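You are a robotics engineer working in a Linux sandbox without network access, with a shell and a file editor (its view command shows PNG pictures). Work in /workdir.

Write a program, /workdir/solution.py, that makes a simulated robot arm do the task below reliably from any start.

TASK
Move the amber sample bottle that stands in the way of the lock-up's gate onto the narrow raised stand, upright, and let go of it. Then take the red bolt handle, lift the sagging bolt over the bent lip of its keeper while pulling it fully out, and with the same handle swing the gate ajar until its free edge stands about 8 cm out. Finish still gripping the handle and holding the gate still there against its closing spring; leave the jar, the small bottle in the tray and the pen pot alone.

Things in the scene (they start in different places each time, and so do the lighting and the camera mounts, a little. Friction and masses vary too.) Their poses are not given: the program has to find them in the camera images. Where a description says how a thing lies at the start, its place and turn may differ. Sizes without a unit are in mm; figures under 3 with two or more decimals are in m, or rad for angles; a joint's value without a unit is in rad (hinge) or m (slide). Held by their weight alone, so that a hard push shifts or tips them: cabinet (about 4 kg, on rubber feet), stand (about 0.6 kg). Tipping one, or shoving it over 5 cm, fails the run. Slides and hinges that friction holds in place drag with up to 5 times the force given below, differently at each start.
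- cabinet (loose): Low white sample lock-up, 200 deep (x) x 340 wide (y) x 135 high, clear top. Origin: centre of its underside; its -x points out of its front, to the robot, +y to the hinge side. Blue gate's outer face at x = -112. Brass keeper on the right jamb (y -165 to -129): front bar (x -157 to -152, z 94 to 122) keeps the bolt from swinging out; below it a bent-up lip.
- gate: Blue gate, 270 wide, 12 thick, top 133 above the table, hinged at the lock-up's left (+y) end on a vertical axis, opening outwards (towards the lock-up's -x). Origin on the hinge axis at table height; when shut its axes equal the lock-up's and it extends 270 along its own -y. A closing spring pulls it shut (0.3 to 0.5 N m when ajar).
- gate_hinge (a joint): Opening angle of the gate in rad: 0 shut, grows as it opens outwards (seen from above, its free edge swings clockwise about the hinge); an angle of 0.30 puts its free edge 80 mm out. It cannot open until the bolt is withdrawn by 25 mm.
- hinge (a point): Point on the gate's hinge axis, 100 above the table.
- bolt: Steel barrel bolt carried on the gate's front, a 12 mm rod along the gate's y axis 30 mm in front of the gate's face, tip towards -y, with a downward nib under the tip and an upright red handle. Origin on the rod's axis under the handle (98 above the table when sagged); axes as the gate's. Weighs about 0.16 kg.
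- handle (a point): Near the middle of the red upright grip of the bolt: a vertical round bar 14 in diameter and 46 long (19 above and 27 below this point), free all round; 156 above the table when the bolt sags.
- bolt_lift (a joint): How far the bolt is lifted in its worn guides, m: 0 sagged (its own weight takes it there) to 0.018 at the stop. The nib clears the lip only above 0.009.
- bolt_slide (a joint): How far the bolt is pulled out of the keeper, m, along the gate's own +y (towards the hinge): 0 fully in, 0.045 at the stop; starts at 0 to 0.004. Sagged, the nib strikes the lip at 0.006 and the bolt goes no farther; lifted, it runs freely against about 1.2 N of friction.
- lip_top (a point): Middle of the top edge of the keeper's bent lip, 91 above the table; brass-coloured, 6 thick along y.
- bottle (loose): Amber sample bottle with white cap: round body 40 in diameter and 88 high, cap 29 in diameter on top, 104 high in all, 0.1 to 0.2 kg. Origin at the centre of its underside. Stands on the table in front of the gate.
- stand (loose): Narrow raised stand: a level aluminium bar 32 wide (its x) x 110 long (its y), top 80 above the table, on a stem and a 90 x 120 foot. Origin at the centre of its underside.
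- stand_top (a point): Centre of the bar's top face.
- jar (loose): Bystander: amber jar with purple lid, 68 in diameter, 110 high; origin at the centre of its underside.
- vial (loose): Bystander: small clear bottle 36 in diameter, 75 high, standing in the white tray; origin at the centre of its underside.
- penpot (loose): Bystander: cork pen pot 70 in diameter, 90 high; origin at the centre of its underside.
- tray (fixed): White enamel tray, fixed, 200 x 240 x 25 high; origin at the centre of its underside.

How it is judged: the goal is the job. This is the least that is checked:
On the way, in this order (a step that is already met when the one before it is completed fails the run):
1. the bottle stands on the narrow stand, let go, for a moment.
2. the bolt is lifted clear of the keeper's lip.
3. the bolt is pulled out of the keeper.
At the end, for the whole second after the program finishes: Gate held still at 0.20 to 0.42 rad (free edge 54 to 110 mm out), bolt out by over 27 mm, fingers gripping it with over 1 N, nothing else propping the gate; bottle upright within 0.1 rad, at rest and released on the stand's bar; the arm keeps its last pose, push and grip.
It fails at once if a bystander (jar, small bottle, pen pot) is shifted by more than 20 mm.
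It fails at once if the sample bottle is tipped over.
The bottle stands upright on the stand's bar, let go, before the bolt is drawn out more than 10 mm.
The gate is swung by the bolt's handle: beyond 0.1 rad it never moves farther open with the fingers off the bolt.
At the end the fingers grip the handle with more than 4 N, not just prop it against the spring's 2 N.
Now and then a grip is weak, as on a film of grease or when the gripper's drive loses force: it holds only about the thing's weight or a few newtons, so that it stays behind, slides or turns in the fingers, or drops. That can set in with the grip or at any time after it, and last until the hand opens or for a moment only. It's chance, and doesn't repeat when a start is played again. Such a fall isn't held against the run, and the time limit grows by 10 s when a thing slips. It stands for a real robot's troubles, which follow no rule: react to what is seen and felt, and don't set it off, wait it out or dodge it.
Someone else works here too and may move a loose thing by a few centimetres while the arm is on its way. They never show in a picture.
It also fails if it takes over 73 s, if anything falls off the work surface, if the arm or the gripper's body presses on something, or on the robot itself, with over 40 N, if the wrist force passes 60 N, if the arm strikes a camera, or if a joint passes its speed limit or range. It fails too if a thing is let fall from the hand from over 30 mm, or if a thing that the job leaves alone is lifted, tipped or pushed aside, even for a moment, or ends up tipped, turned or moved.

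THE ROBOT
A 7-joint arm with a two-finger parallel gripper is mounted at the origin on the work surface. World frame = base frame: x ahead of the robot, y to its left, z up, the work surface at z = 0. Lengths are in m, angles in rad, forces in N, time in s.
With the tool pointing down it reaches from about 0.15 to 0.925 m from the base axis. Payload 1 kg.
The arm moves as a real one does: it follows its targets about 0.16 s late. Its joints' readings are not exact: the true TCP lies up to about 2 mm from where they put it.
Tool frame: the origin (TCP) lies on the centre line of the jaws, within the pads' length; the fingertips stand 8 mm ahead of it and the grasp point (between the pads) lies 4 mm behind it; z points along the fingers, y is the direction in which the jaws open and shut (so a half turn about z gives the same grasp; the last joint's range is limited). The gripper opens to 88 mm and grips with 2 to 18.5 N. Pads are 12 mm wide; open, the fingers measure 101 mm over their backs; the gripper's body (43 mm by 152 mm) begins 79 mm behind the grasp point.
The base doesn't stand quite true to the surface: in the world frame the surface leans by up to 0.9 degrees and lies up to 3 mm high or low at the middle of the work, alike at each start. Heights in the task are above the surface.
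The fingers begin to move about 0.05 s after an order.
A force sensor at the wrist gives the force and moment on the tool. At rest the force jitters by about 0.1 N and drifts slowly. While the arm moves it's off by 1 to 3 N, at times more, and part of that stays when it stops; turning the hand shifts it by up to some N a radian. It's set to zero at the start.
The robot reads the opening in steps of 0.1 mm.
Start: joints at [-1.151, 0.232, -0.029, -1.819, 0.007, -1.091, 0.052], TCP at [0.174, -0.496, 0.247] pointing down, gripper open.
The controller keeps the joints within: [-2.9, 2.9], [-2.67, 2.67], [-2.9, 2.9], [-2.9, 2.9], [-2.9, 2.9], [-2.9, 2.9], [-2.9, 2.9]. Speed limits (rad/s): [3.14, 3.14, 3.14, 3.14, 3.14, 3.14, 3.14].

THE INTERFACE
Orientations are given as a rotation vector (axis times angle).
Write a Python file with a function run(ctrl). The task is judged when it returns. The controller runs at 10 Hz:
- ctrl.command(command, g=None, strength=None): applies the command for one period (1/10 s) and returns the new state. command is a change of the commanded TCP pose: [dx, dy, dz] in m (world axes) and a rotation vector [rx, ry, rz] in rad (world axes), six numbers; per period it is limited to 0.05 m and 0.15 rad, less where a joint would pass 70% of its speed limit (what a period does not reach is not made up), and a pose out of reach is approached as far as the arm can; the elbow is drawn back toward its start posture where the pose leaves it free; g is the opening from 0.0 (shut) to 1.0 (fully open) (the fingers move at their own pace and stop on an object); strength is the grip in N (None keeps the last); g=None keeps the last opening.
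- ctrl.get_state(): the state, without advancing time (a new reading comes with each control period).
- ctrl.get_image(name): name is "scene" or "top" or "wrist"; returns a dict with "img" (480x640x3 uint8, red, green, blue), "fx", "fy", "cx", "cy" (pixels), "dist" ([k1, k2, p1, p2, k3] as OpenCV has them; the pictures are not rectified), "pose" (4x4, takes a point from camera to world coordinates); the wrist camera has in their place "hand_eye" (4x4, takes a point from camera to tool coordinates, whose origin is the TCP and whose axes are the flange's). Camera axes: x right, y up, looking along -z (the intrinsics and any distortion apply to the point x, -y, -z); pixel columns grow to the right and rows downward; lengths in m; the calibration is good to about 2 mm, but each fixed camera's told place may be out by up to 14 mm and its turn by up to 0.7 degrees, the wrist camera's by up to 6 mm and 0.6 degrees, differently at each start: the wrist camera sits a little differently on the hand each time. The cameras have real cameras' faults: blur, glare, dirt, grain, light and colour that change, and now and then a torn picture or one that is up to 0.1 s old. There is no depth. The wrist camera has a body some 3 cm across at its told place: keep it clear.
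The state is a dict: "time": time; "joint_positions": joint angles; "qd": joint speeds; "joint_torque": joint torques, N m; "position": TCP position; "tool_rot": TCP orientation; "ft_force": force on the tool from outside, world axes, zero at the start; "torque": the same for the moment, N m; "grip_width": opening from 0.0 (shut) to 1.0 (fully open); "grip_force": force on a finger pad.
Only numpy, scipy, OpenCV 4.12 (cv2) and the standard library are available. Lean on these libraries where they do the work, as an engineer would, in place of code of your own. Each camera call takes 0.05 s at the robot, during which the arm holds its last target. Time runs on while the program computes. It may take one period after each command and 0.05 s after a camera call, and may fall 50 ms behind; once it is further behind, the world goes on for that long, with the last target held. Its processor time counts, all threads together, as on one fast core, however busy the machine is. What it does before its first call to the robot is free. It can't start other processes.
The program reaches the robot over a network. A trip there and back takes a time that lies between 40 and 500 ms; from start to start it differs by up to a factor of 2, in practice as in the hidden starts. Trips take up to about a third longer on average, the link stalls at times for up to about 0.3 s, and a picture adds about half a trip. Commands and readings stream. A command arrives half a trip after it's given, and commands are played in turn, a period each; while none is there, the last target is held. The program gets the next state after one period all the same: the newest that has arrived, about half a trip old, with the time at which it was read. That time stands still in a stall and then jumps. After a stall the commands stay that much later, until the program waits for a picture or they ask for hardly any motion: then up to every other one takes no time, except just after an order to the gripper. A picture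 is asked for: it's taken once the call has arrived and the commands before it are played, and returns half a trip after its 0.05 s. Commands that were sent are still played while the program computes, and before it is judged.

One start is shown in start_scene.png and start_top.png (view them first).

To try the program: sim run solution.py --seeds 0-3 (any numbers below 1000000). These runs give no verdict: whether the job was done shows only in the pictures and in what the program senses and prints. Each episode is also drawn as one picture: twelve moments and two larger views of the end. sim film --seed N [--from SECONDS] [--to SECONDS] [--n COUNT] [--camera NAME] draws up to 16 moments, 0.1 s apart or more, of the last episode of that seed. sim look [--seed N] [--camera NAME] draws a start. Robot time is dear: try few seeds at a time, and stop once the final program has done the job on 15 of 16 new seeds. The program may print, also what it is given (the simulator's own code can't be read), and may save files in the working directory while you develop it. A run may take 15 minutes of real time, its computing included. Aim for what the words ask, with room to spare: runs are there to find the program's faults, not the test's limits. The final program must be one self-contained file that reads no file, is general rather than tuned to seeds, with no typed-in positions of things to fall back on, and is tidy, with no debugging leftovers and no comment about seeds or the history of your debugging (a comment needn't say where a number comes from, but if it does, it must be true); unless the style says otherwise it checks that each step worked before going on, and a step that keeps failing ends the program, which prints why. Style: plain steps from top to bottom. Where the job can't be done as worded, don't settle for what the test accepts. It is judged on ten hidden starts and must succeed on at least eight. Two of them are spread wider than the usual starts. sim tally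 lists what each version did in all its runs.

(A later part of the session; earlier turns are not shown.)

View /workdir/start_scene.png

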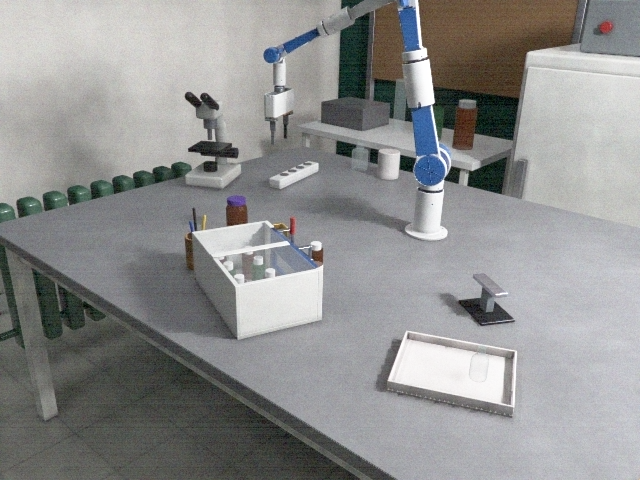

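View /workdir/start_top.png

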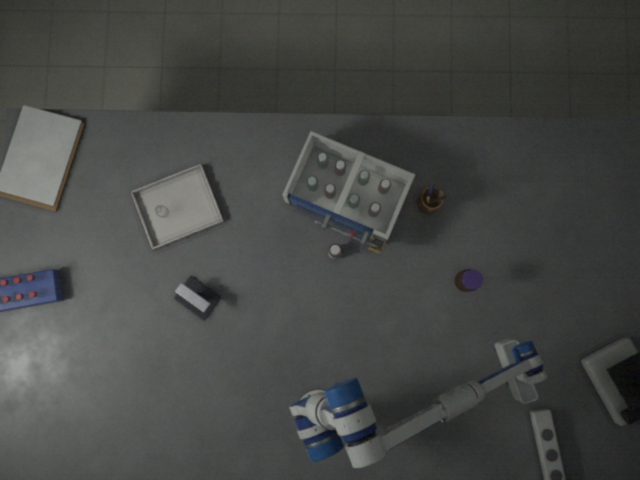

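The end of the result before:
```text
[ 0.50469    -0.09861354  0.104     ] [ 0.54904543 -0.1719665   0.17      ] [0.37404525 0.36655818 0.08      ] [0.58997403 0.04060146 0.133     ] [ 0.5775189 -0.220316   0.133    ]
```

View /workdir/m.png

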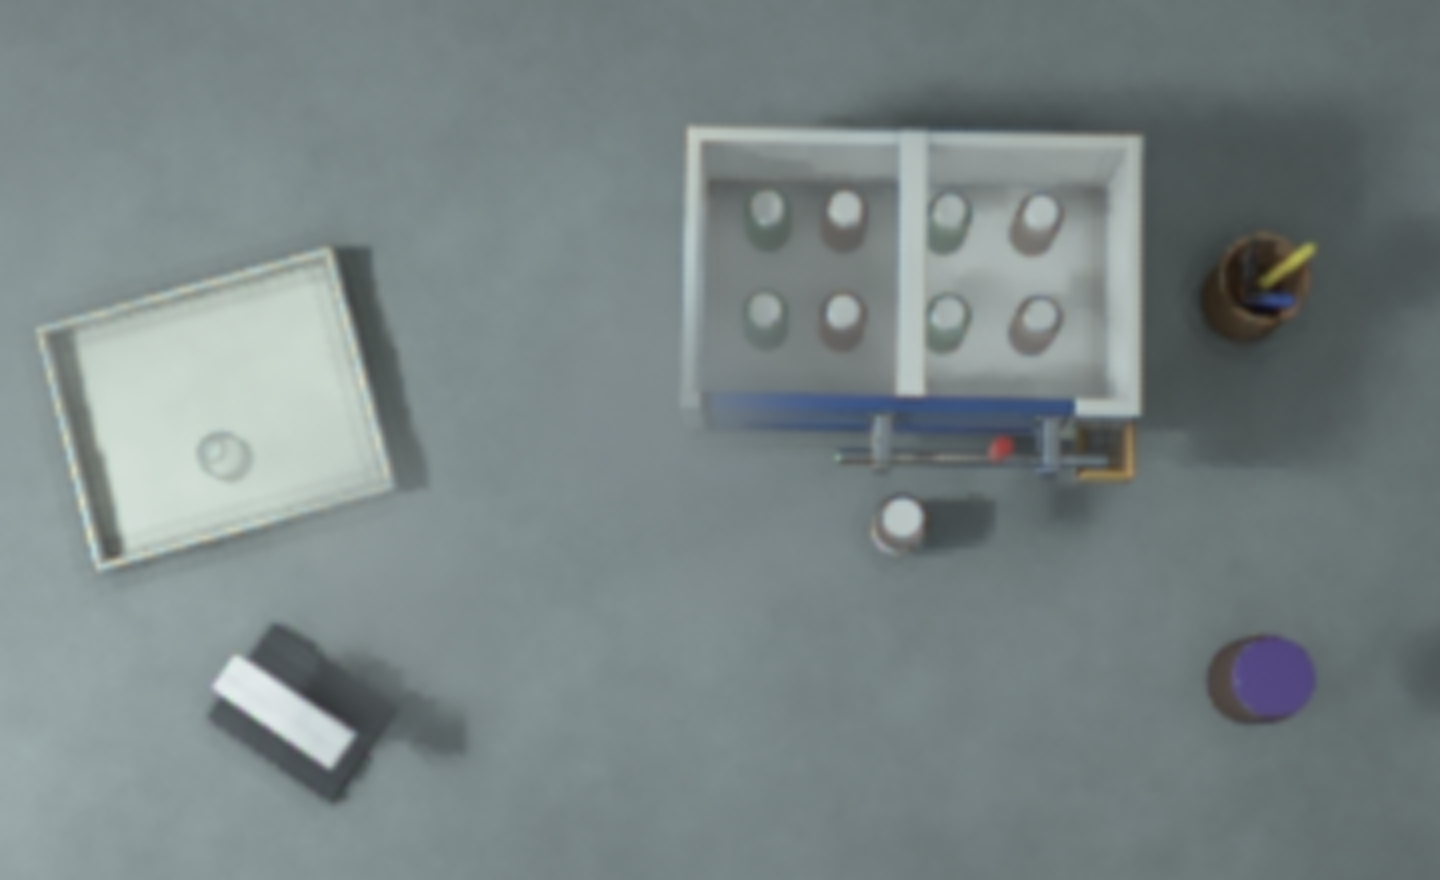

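```bash
cd /workdir; cat > probe1.py <<'E'
import numpy as np, pickle
from scipy.spatial.transform import Rotation as R
def down(yaw): return R.from_euler('z',yaw)*R.from_euler('x',np.pi)
def run(ctrl):
    np.set_printoptions(precision=4,suppress=True,linewidth=200)
    s=ctrl.get_state(); P=[s['position'].copy(),R.from_rotvec(s['tool_rot'])]
    log=[];shots=[]
    def step(d,g=None):
        s=ctrl.command(d,g=g); log.append((P[0].copy(),P[1].as_rotvec(),s)); return s
    def move(p,yaw,g=None):
        p=np.array(p);dp=p-P[0];dr=(down(yaw)*P[1].inv()).as_rotvec()
        n=int(max(np.linalg.norm(dp)/.022,np.linalg.norm(dr)/.09,3))+1
        u=(1-np.cos(np.linspace(0,np.pi,n+1)))/2
        for k in np.diff(u):
            P[0]=P[0]+dp*k;P[1]=R.from_rotvec(dr*k)*P[1]
            step(np.r_[dp*k,dr*k],g)
        for i in range(4): step(np.zeros(6),g)
    def shot(name):
        im=ctrl.get_image('wrist');s=ctrl.get_state();shots.append((name,im,s))
        print(name,round(s['time'],2),(s['position']-P[0])*1e3,(R.from_rotvec(s['tool_rot'])*P[1].inv()).as_rotvec(),s['joint_positions'],s['ft_force'])
    move([.47,-.09,.30],0);shot('a')
    move([.47,-.09,.22],0);shot('b')
    move([.504,-.098,.19],0);shot('c')
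    move([.50,-.098,.14],0);shot('d')
    move([.50,-.098,.26],0)
    move([.55,-.17,.26],1.57);shot('e')
    move([.55,-.17,.21],1.57);shot('f')
    move([.55,-.17,.21],1.57,g=.4);shot('g')
    move([.55,-.17,.26],0,g=1)
    move([.55,-.17,.23],-1.57);shot('h')
    move([.5,0,.25],0)
    move([.374,.366,.25],.96);shot('i')
    move([.374,.366,.19],.96);shot('j')
    move([.35,.33,.19],.96);shot('k')
    move([.35,.33,.19],.96,g=0);move([.35,.33,.19],.96,g=0);shot('l')
    pickle.dump((shots,log),open('d/p1.pkl','wb'))
E
sim run probe1.py --seeds 0; python3 -c "
import pickle,cv2,numpy as np
s,l=pickle.load(open('d/p1.pkl','rb'))
im=[x[1]['img'][...,::-1] for x in s]
cv2.imwrite('m.png',np.vstack([np.hstack(im[i:i+3]) for i in (0,3)]))
cv2.imwrite('m2.png',np.vstack([np.hstack(im[i:i+3]) for i in (6,9)]))"
```

View /workdir/m.png

View /workdir/m2.png

```text
seed 0: ran (25.42 s)
  peaks (forces smoothed over 0.04 s; joint_speed as a share of its limit): {'wrist_N': 0.68, 'joint_speed': 0.45}
  printed:
    a 2.85 [-0.0912 -0.7247  0.3778] [-0.0006 -0.0008 -0.0003] [-0.3763  0.0662  0.2692 -1.8849 -0.0195 -1.1921 -0.1003] [-1.5303 -0.7654 -0.2107]
    b 3.81 [ 0.013  -0.5101  0.7479] [-0.0006 -0.0013 -0.0001] [-0.2909  0.1487  0.1856 -1.9849 -0.0328 -1.0094 -0.0898] [-1.5374 -0.6401 -0.5451]
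    c 4.77 [ 0.0122 -0.4616  0.7075] [-0.0005 -0.0014 -0.    ] [-0.2428  0.2489  0.1307 -1.9353 -0.0397 -0.9583 -0.0933] [-1.6929 -0.6875 -0.0961]
    d 5.72 [-0.0172 -0.4359  0.5948] [-0.0003 -0.0011  0.    ] [-0.2028  0.312   0.0835 -1.9863 -0.0345 -0.8435 -0.1004] [-1.2125 -0.8562  0.1907]
    e 9.1 [-0.0287 -0.6302  0.506 ] [ 0.0008 -0.0003 -0.0004] [-0.3546  0.2884  0.1344 -1.7061 -0.0409 -1.1496 -1.7786] [-1.1414 -2.0934 -0.0038]
    f 10.07 [ 0.0351 -0.4438  0.6208] [ 0.0007 -0.0004  0.    ] [-0.3213  0.3369  0.0942 -1.7608 -0.0351 -1.0452 -1.7848] [-0.9423 -2.4693  0.1497]
    g 11.01 [ 0.0531 -0.4255  0.3458] [ 0.0009 -0.0002  0.    ] [-0.3012  0.3404  0.0689 -1.757  -0.0256 -1.0451 -1.7935] [-0.855  -2.2713  0.1148]
    h 15.59 [ 0.0951 -0.3596  0.2036] [-0.0007  0.0005  0.0002] [-0.0536  0.3753 -0.2499 -1.686   0.1013 -1.0934  1.2364] [ 0.1267 -0.3437  0.1494]
    i 20.21 [ 0.2134 -0.7327  0.4096] [ 0.0005 -0.0008 -0.0004] [ 0.6083  0.1903  0.2614 -1.8607 -0.0553 -1.0966 -0.0692] [-1.4769 -1.5281 -0.0636]
    j 21.18 [-0.2348 -0.8407  0.3508] [ 0.0001 -0.0005 -0.    ] [ 0.6822  0.2597  0.1802 -1.9219 -0.0564 -0.9644 -0.0713] [-1.5565 -1.4749  0.108 ]
    k 22.15 [-0.0721 -0.5135  0.709 ] [ 0.001  -0.0011  0.0001] [ 0.7241  0.1958  0.1094 -2.0054 -0.0265 -0.9402 -0.113 ] [-1.6646 -1.4267 -0.1424]
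    l 24.06 [ 0.1245 -0.3818  0.3837] [ 0.0008 -0.0008 -0.    ] [ 0.7879  0.2057  0.0366 -1.9947 -0.0093 -0.9402 -0.1308] [-1.4331 -1.6409 -0.1311]
seed 0 drawn, picture: /workdir/pics/film_2_0.png
1 run
```

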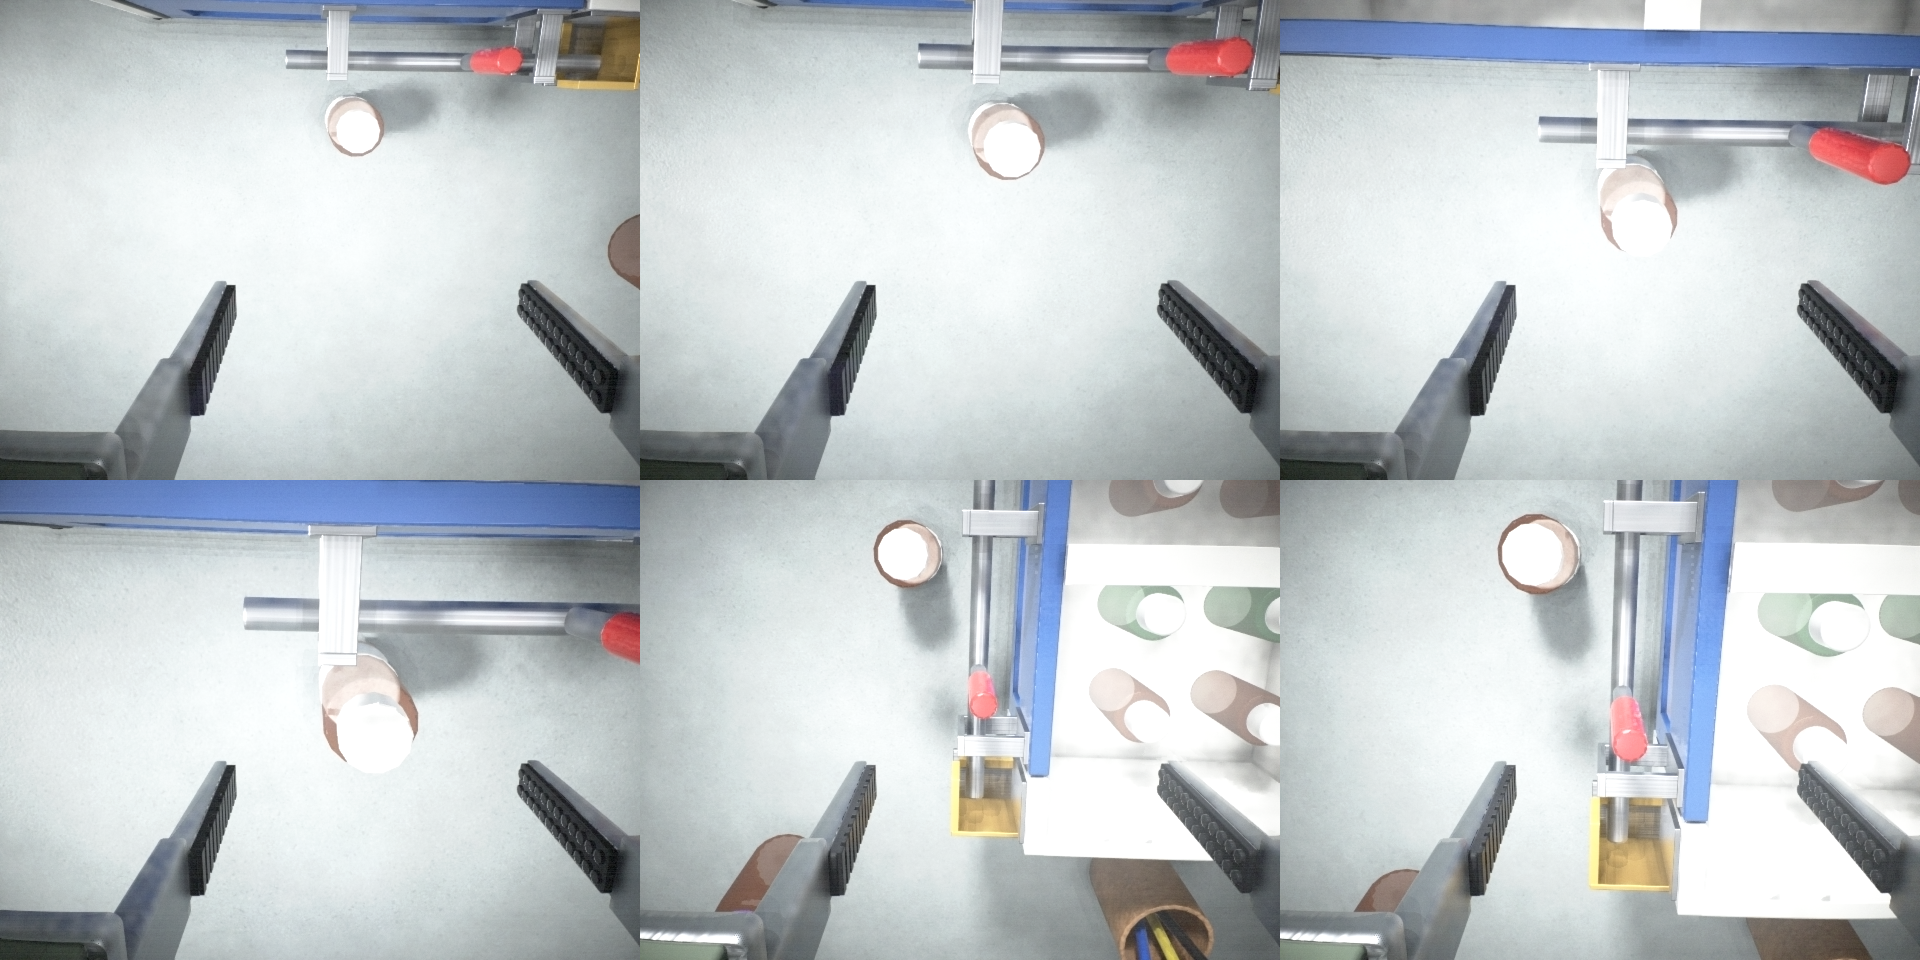

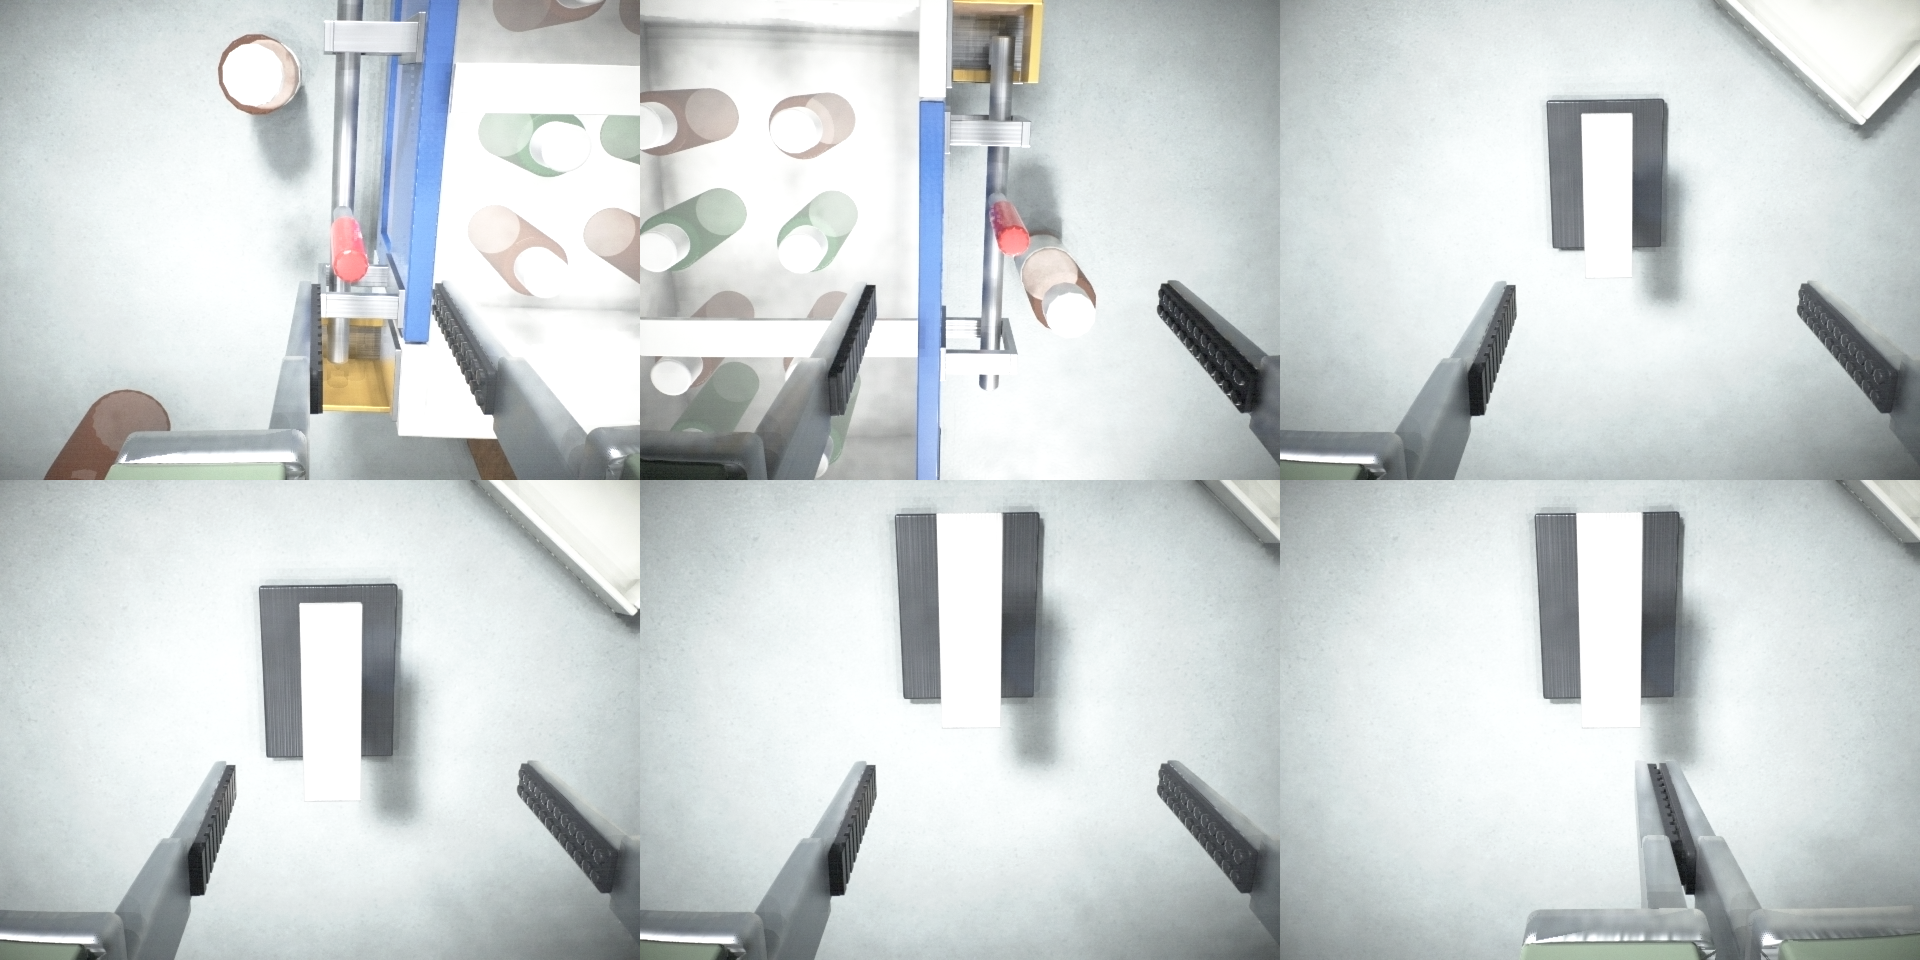

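```bash
cd /workdir; cat > probe2.py <<'E'
import numpy as np, pickle, os
def run(ctrl):
    np.set_printoptions(precision=4,suppress=True,linewidth=200)
    out={}
    for n in ("top","wrist","scene"):
        out[n]=ctrl.get_image(n)
    print(out['wrist']['hand_eye'][:3].ravel(),out['wrist']['fx'],out['wrist']['cx'],out['wrist']['dist'], ctrl.get_state()['time'],out['top']['pose'][:3,3])
    out['s']=ctrl.get_state()
    import zlib
    pickle.dump(out,open('d/s_%08x.pkl'%zlib.crc32(out['top']['pose'].tobytes()),'wb'))
E
sim run probe2.py --seeds 0-11 | grep -v -e peaks -e drawn -e printed; ls d
```

```text
seed 0: ran (1.79 s)
    [ 0.      0.9688  0.2477  0.0655  1.      0.0002 -0.0006 -0.0158 -0.0006  0.2477 -0.9688 -0.1386] 492.4 318.6 [ 0.16 -0.22  0.    0.    0.  ] 0.45 [ 0.3068 -0.0154  1.9253]
seed 1: ran (1.73 s)
    [ 0.      0.9688  0.2477  0.0655  1.      0.0002 -0.0006 -0.0158 -0.0006  0.2477 -0.9688 -0.1386] 492.4 318.6 [ 0.16 -0.22  0.    0.    0.  ] 0.4 [ 0.2793 -0.0018  1.9396]
seed 2: ran (1.99 s)
    [ 0.      0.9688  0.2477  0.0655  1.      0.0002 -0.0006 -0.0159 -0.0006  0.2477 -0.9688 -0.1386] 492.4 318.6 [ 0.16 -0.22  0.    0.    0.  ] 0.6333 [0.2975 0.0113 1.9541]
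seed 3: ran (1.88 s)
    [ 0.      0.9688  0.2477  0.0655  1.      0.0002 -0.0006 -0.0158 -0.0006  0.2477 -0.9688 -0.1386] 492.4 318.6 [ 0.16 -0.22  0.    0.    0.  ] 0.5417 [ 0.3096 -0.005   1.9535]
seed 4: ran (1.74 s)
    [ 0.      0.9688  0.2477  0.0655  1.      0.0002 -0.0006 -0.0158 -0.0006  0.2477 -0.9688 -0.1386] 492.4 318.6 [ 0.16 -0.22  0.    0.    0.  ] 0.4 [ 0.2819 -0.0161  1.9395]
seed 5: ran (1.97 s)
    [ 0.      0.9688  0.2477  0.0655  1.      0.0002 -0.0006 -0.0158 -0.0006  0.2477 -0.9688 -0.1386] 492.4 318.6 [ 0.16 -0.22  0.    0.    0.  ] 0.6333 [0.2935 0.0074 1.9297]
seed 6: ran (1.8 s)
    [ 0.      0.9688  0.2477  0.0655  1.      0.0002 -0.0006 -0.0158 -0.0006  0.2477 -0.9688 -0.1386] 492.4 318.6 [ 0.16 -0.22  0.    0.    0.  ] 0.4583 [ 0.317  -0.0166  1.9382]
seed 7: ran (1.72 s)
    [ 0.      0.9688  0.2477  0.0655  1.      0.0002 -0.0006 -0.0158 -0.0006  0.2477 -0.9688 -0.1386] 492.4 318.6 [ 0.16 -0.22  0.    0.    0.  ] 0.3833 [ 0.2742 -0.0155  1.9256]
seed 8: ran (1.88 s)
    [ 0.      0.9688  0.2477  0.0655  1.      0.0002 -0.0006 -0.0159 -0.0006  0.2477 -0.9688 -0.1386] 492.4 318.6 [ 0.16 -0.22  0.    0.    0.  ] 0.5417 [0.3151 0.0002 1.9427]
seed 9: ran (1.84 s)
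    [ 0.      0.9688  0.2477  0.0655  1.      0.0002 -0.0006 -0.0158 -0.0006  0.2477 -0.9688 -0.1386] 492.4 318.6 [ 0.16 -0.22  0.    0.    0.  ] 0.5 [ 0.2987 -0.0007  1.9485]
seed 10: ran (1.7 s)
    [ 0.      0.9688  0.2477  0.0655  1.      0.0002 -0.0006 -0.0158 -0.0006  0.2477 -0.9688 -0.1386] 492.4 318.6 [ 0.16 -0.22  0.    0.    0.  ] 0.375 [ 0.3207 -0.0189  1.9521]
seed 11: ran (1.9 s)
    [ 0.      0.9688  0.2477  0.0655  1.      0.0002 -0.0006 -0.0159 -0.0006  0.2477 -0.9688 -0.1386] 492.4 318.6 [ 0.16 -0.22  0.    0.    0.  ] 0.55 [ 0.2858 -0.0128  1.9535]
12 run
p0.pkl
p1.pkl
s_01186720.pkl
s_0cf876f8.pkl
s_277e41e3.pkl
s_2a01a364.pkl
s_5235d3c6.pkl
s_5d046a27.pkl
s_709fd557.pkl
s_8c263885.pkl
s_a082c176.pkl
s_c3bd4f85.pkl
s_e3262eba.pkl
s_e9ee3b1d.pkl
```

```bash
cd /workdir; cat > t1.py <<'E'
import pickle,numpy as np,cv2,glob,os
fs=sorted(glob.glob('d/s_*.pkl'),key=os.path.getmtime)
S=[pickle.load(open(f,'rb')) for f in fs]
def proj(c,P):
    T=np.linalg.inv(c['hand_eye']);q=(P@T[:3,:3].T+T[:3,3])*[1,-1,-1]
    K=np.array([[c['fx'],0,c['cx']],[0,c['fy'],c['cy']],[0,0,1]])
    return cv2.projectPoints(q,np.zeros(3),np.zeros(3),K,c['dist'])[0][:,0]
ims=[]
for s in S:
    c=s['wrist'];im=c['img'][...,::-1].copy()
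    for y in(-.044,.044):
        P=np.array([[-.006,y,-.035],[-.006,y,.008],[.006,y,.008],[.006,y,-.035]])
        cv2.polylines(im,[(proj(c,P)*16).astype(np.int32)],True,(0,0,255),1,cv2.LINE_AA,4)
    ims.append(im)
cv2.imwrite('m.png',np.vstack([np.hstack([i[200:] for i in ims[k:k+3]]) for k in range(0,12,3)]))
im=S[0]['wrist']['img'][...,::-1]
cv2.imwrite('m2.png',cv2.resize(np.hstack([im[260:440,150:270],im[260:440,500:640]]),None,fx=6,fy=6,interpolation=cv2.INTER_CUBIC))
cv2.imwrite('m3.png',np.vstack([np.hstack([s['top']['img'][80:380,40:560,::-1] for s in S[k:k+3]]) for k in range(6,12,3)]))
E
python3 t1.py
```

View /workdir/m.png

View /workdir/m2.png

View /workdir/m3.png

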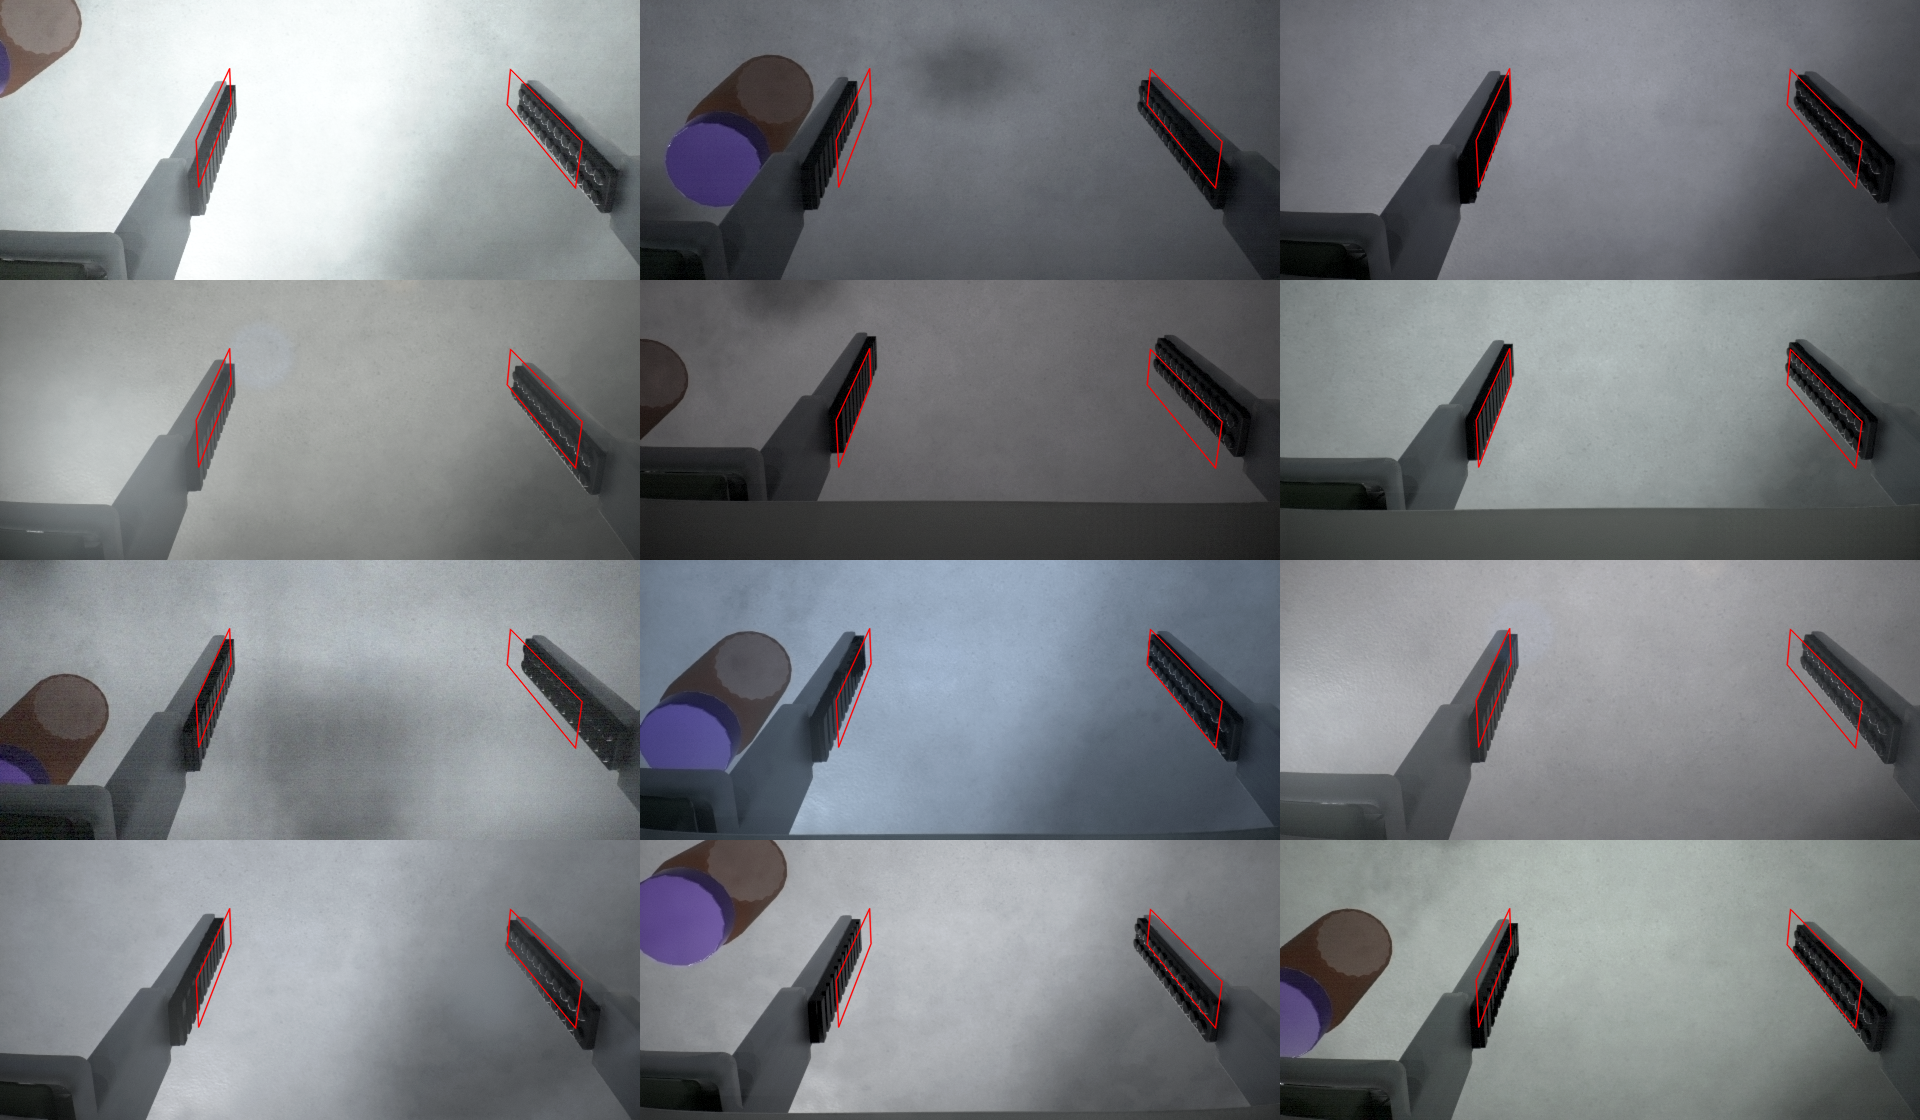

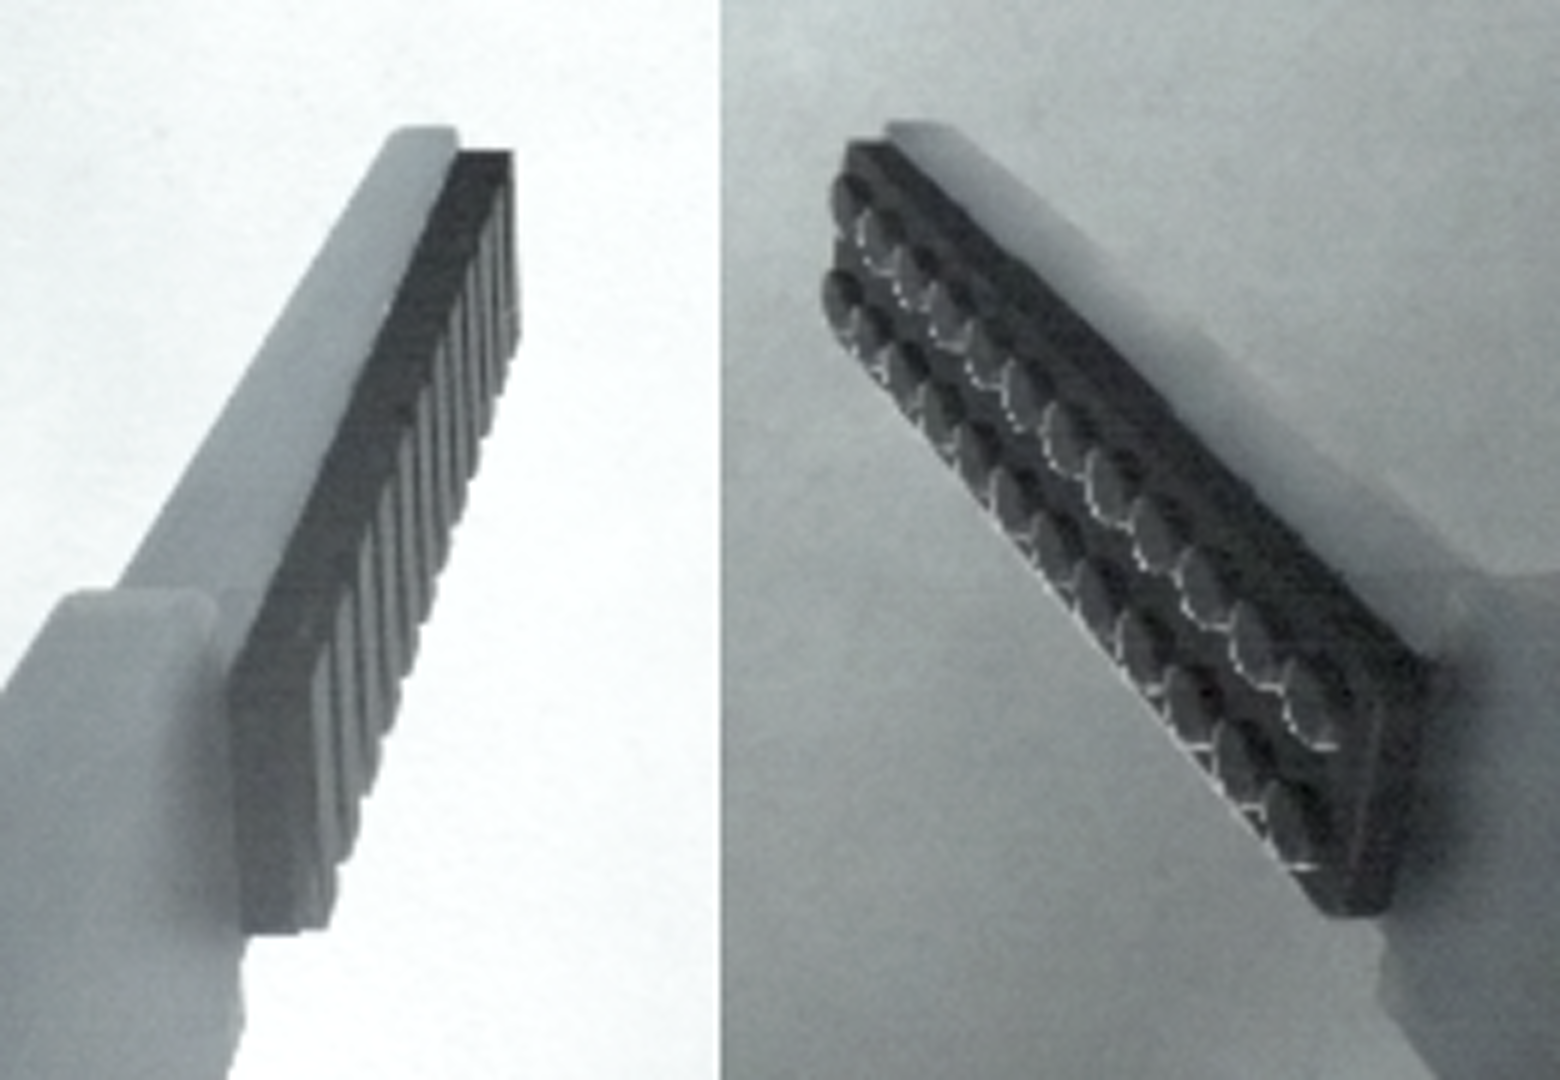

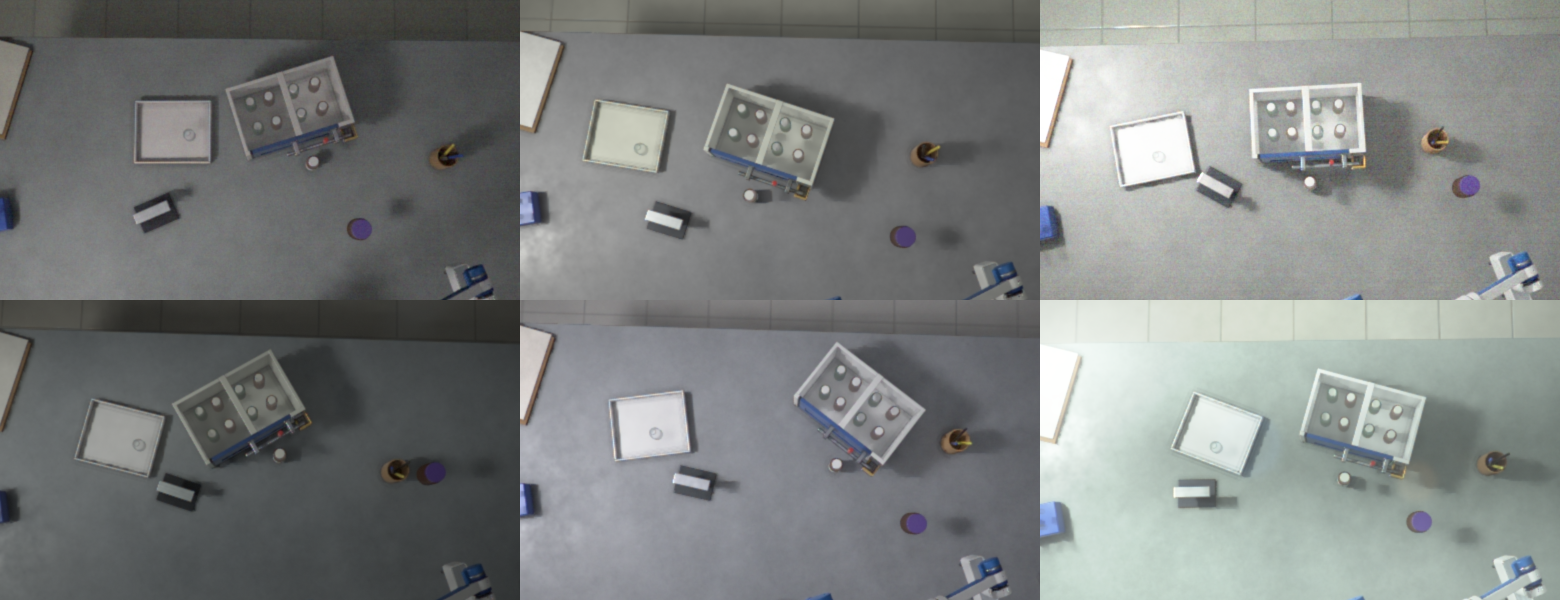

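```bash
cd /workdir; cat > t2.py <<'E'
import pickle,numpy as np,cv2,glob,os
from scipy.spatial.transform import Rotation as R
from scipy.optimize import least_squares
from scipy.ndimage import map_coordinates
np.set_printoptions(precision=2,suppress=True,linewidth=200)
fs=sorted(glob.glob('d/s_*.pkl'),key=os.path.getmtime)
S=[pickle.load(open(f,'rb'))['wrist'] for f in fs]
def proj(c,e,P):
    T=c['hand_eye'];Rm=R.from_rotvec(e[3:]*1e-3).as_matrix()@T[:3,:3];t=T[:3,3]+e[:3]*1e-3
    q=(P*1e-3-t)@Rm;x=q[...,0]/-q[...,2];y=q[...,1]/q[...,2];r=x*x+y*y;k=1+c['dist'][0]*r+c['dist'][1]*r*r
    return np.stack([c['fx']*x*k+c['cx'],c['fy']*y*k+c['cy']],-1)
def outline(g):
    P=[];Q=[]
    for sg,(yi,yo,z0,z1,w) in zip((-1,1),g.reshape(2,5)):
        V=np.array([[w,yo,z0],[w,yi,z0],[-w,yi,z0],[-w,yi,z1],[-w,yo,z1],[w,yo,z1],[w,yo,z0]])*[1,sg,1]
        for a,b,n in zip(V[:-1],V[1:],(4,10,24,4,8,12)):
            t=np.linspace(.15,.85,n)[:,None];P.append(a+t*(b-a));Q.append(P[-1]-sg*(b-a)*.01)
    return np.vstack(P),np.vstack(Q)
def pn(c,e,g):
    P,Q=outline(g);u=proj(c,e,P);d=proj(c,e,Q)-u;d/=np.linalg.norm(d,axis=1)[:,None]
    return u,np.c_[d[:,1],-d[:,0]]
def smp(G,u): return map_coordinates(G,[u[...,1],u[...,0]],order=1,mode='nearest')
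g=np.array([44,47.5,7,-38,6]*2,float);g0=g.copy()
Gs=[np.log(cv2.GaussianBlur(c['img'].astype(np.float32).mean(2),(0,0),.8)+20) for c in S]
E=[]
for c,G in zip(S,Gs):
    best=(-9,)
    for x in range(-8,9):
     for y in range(-8,9):
      for z in range(-6,7,3):
        e=np.array([x,y,z,0,0,0.]);u,n=pn(c,e,g);s=np.clip(smp(G,u+3*n)-smp(G,u-3*n),-.4,.4).mean()
        if s>best[0]:best=(s,e)
    E.append(best[1]);print(best)
E=np.array(E)
for reach in (6,4,3,3):
    T=[]
    for c,G,e in zip(S,Gs,E):
        u,n=pn(c,e,g);t=np.arange(-reach,reach+.1,.25);U=u[:,None]+t[:,None]*n[:,None]
        d=smp(G,U+n[:,None])-smp(G,U-n[:,None]);T.append((u+t[d.argmax(1)][:,None]*n,n))
    def res(x):
        g=x[:10];E=x[10:].reshape(-1,6)
        return np.concatenate([((proj(c,e,outline(g)[0])-t)*n).sum(1) for c,e,(t,n) in zip(S,E,T)]+[(E/[4,4,4,6,6,6]).ravel(),(g-g0)/[.05,3,5,5,2,2,3,5,5,2]])
    r=least_squares(res,np.r_[g,E.ravel()],loss='soft_l1');g=r.x[:10];E=r.x[10:].reshape(-1,6);print(g,np.median(abs(r.fun)))
print(E,E.mean(0))
ims=[]
for c,e in zip(S,E):
    im=cv2.resize(c['img'][...,::-1],None,fx=2,fy=2)
    for p in pn(c,e,g)[0]: cv2.circle(im,tuple(np.round(p*2+.5).astype(int)),1,(0,0,255),-1)
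    ims.append(np.hstack([im[480:880,300:520],im[480:880,980:1280]]))
cv2.imwrite('m.png',np.vstack([np.hstack(ims[k:k+4]) for k in range(0,12,4)]))
s,l=pickle.load(open('d/p1.pkl','rb'))
for p,r,st in l[14:34]: print(round(st['time'],2),p*1e3,(st['position']-p)*1e3,st['ft_force'],abs(st['qd']).max().round(3))
print([(round(st['time'],2),round(st['grip_width']*88,1)) for p,r,st in l[-16:]])
E
python3 t2.py
```

View /workdir/m.png

```text
(np.float32(0.3022632), array([ 2., -3.,  3.,  0.,  0.,  0.]))
(np.float32(0.33956033), array([2., 3., 3., 0., 0., 0.]))
(np.float32(0.3453949), array([-1., -1.,  3.,  0.,  0.,  0.]))
(np.float32(0.27136722), array([ 3., -2.,  0.,  0.,  0.,  0.]))
(np.float32(0.33499545), array([-5., -2.,  0.,  0.,  0.,  0.]))
(np.float32(0.3598193), array([-2., -1., -3.,  0.,  0.,  0.]))
(np.float32(0.30840504), array([-1., -3.,  6.,  0.,  0.,  0.]))
(np.float32(0.3011788), array([-1.,  1.,  3.,  0.,  0.,  0.]))
(np.float32(0.30055752), array([-1., -3.,  3.,  0.,  0.,  0.]))
(np.float32(0.29669058), array([1., 1., 3., 0., 0., 0.]))
(np.float32(0.31918034), array([2., 2., 0., 0., 0., 0.]))
(np.float32(0.35420972), array([ 3., -3.,  0.,  0.,  0.,  0.]))
[ 44.    46.82   6.05 -40.34   5.02  44.66  47.1    7.86 -39.64   5.35] 0.44379464677047664
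[ 44.    46.84   6.08 -40.35   4.99  44.42  46.78   7.47 -40.23   5.05] 0.36730619554993427
[ 44.    46.83   6.28 -40.25   5.    44.47  46.75   7.54 -40.23   5.02] 0.3526740123372415
[ 44.    46.84   6.42 -40.18   5.    44.46  46.73   7.44 -40.27   5.  ] 0.34109236903618956
[[  2.53  -3.15   1.68  -7.81   3.39   3.38]
 [  2.05   3.47   0.9   -2.1    1.16   2.35]
 [ -1.28  -1.33   2.38  -5.1    5.76  -0.03]
 [  4.34  -0.91  -0.61   4.7   -1.29  -3.93]
 [ -4.34  -2.49  -2.29  -0.53  -1.13  -6.7 ]
 [ -1.92  -0.58  -4.66  -2.56   3.17   4.7 ]
 [ -0.35  -2.87   4.51  -4.2    3.11  -0.95]
 [ -0.58   2.01   1.24   2.31   4.23   6.93]
 [  0.78  -2.61   2.22   1.72  -7.6   -0.06]
 [  1.23   2.2    1.36   6.11   0.4   -3.61]
 [  0.39   1.08  -1.94 -13.37  13.11   0.61]
 [  2.35  -1.92  -2.03   2.35  11.63   0.09]] [ 0.43 -0.59  0.23 -1.54  2.99  0.23]
1.47 [ 389.94 -199.36  285.45] [-46.37 -65.46  -7.76] [-0.66 -0.22 -0.58] 0.488
1.57 [ 407.23 -175.74  288.6 ] [-44.97 -61.77  -8.16] [-2.06  0.01  0.01] 0.48
1.66 [ 422.93 -154.3   291.45] [-43.85 -59.35  -8.23] [-0.3  -0.32  0.93] 0.464
1.77 [ 436.74 -135.43  293.96] [-38.53 -51.58  -6.33] [-1.66  2.08 -1.1 ] 0.439
1.87 [ 448.41 -119.49  296.08] [-34.02 -45.1   -5.19] [-0.29 -0.6   0.14] 0.408
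1.97 [ 457.72 -106.77  297.77] [-28.91 -37.74  -4.23] [ 0.07 -1.41 -0.36] 0.371
2.07 [464.5  -97.51 299.  ] [-23.23 -29.64  -3.18] [-0.9  -1.16 -0.57] 0.331
2.16 [468.62 -91.89 299.75] [-17.87 -22.02  -2.2 ] [-2.19 -0.03 -0.61] 0.291
2.27 [470. -90. 300.] [-10.25 -12.24  -0.9 ] [-1.57 -0.03  0.73] 0.236
2.37 [470. -90. 300.] [-4.14 -4.18 -0.13] [-1.85 -0.16 -0.63] 0.192
2.47 [470. -90. 300.] [-1.31 -0.97  0.18] [-1.28 -0.17 -0.05] 0.15
2.57 [470. -90. 300.] [-0.49 -0.47  0.25] [-1.32 -0.78 -0.04] 0.131
2.67 [470. -90. 300.] [-0.28 -0.61  0.3 ] [-1.41 -0.62 -0.19] 0.127
2.94 [470.   -90.   288.28] [-0.03 -0.64 12.09] [-1.03 -0.49 -0.2 ] 0.034
3.05 [470. -90. 260.] [ 1.29 -0.47 38.72] [-1.29 -1.08  0.99] 0.163
3.15 [470.   -90.   231.72] [ 2.27 -0.66 55.  ] [-0.95 -0.48  0.05] 0.427
3.25 [470. -90. 220.] [ 1.92 -0.74 43.37] [-1.11 -1.05  0.7 ] 0.565
3.35 [470. -90. 220.] [ 0.56 -0.54 19.58] [-1.88 -2.04 -0.14] 0.412
3.45 [470. -90. 220.] [-0.22 -0.4   6.01] [-1.84 -0.55  0.09] 0.181
3.55 [470. -90. 220.] [ 0.31 -0.45  2.23] [-1.26 -0.74 -0.39] 0.096
[(22.15, 88.0), (22.35, 88.0), (22.45, 87.7), (22.55, 75.1), (22.65, 57.1), (22.74, 40.1), (22.85, 19.9), (22.95, 3.7), (23.05, 0.5), (23.15, 0.5), (23.25, 0.5), (23.34, 0.5), (23.43, 0.5), (23.55, 0.5), (23.65, 0.5), (23.75, 0.5)]
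```

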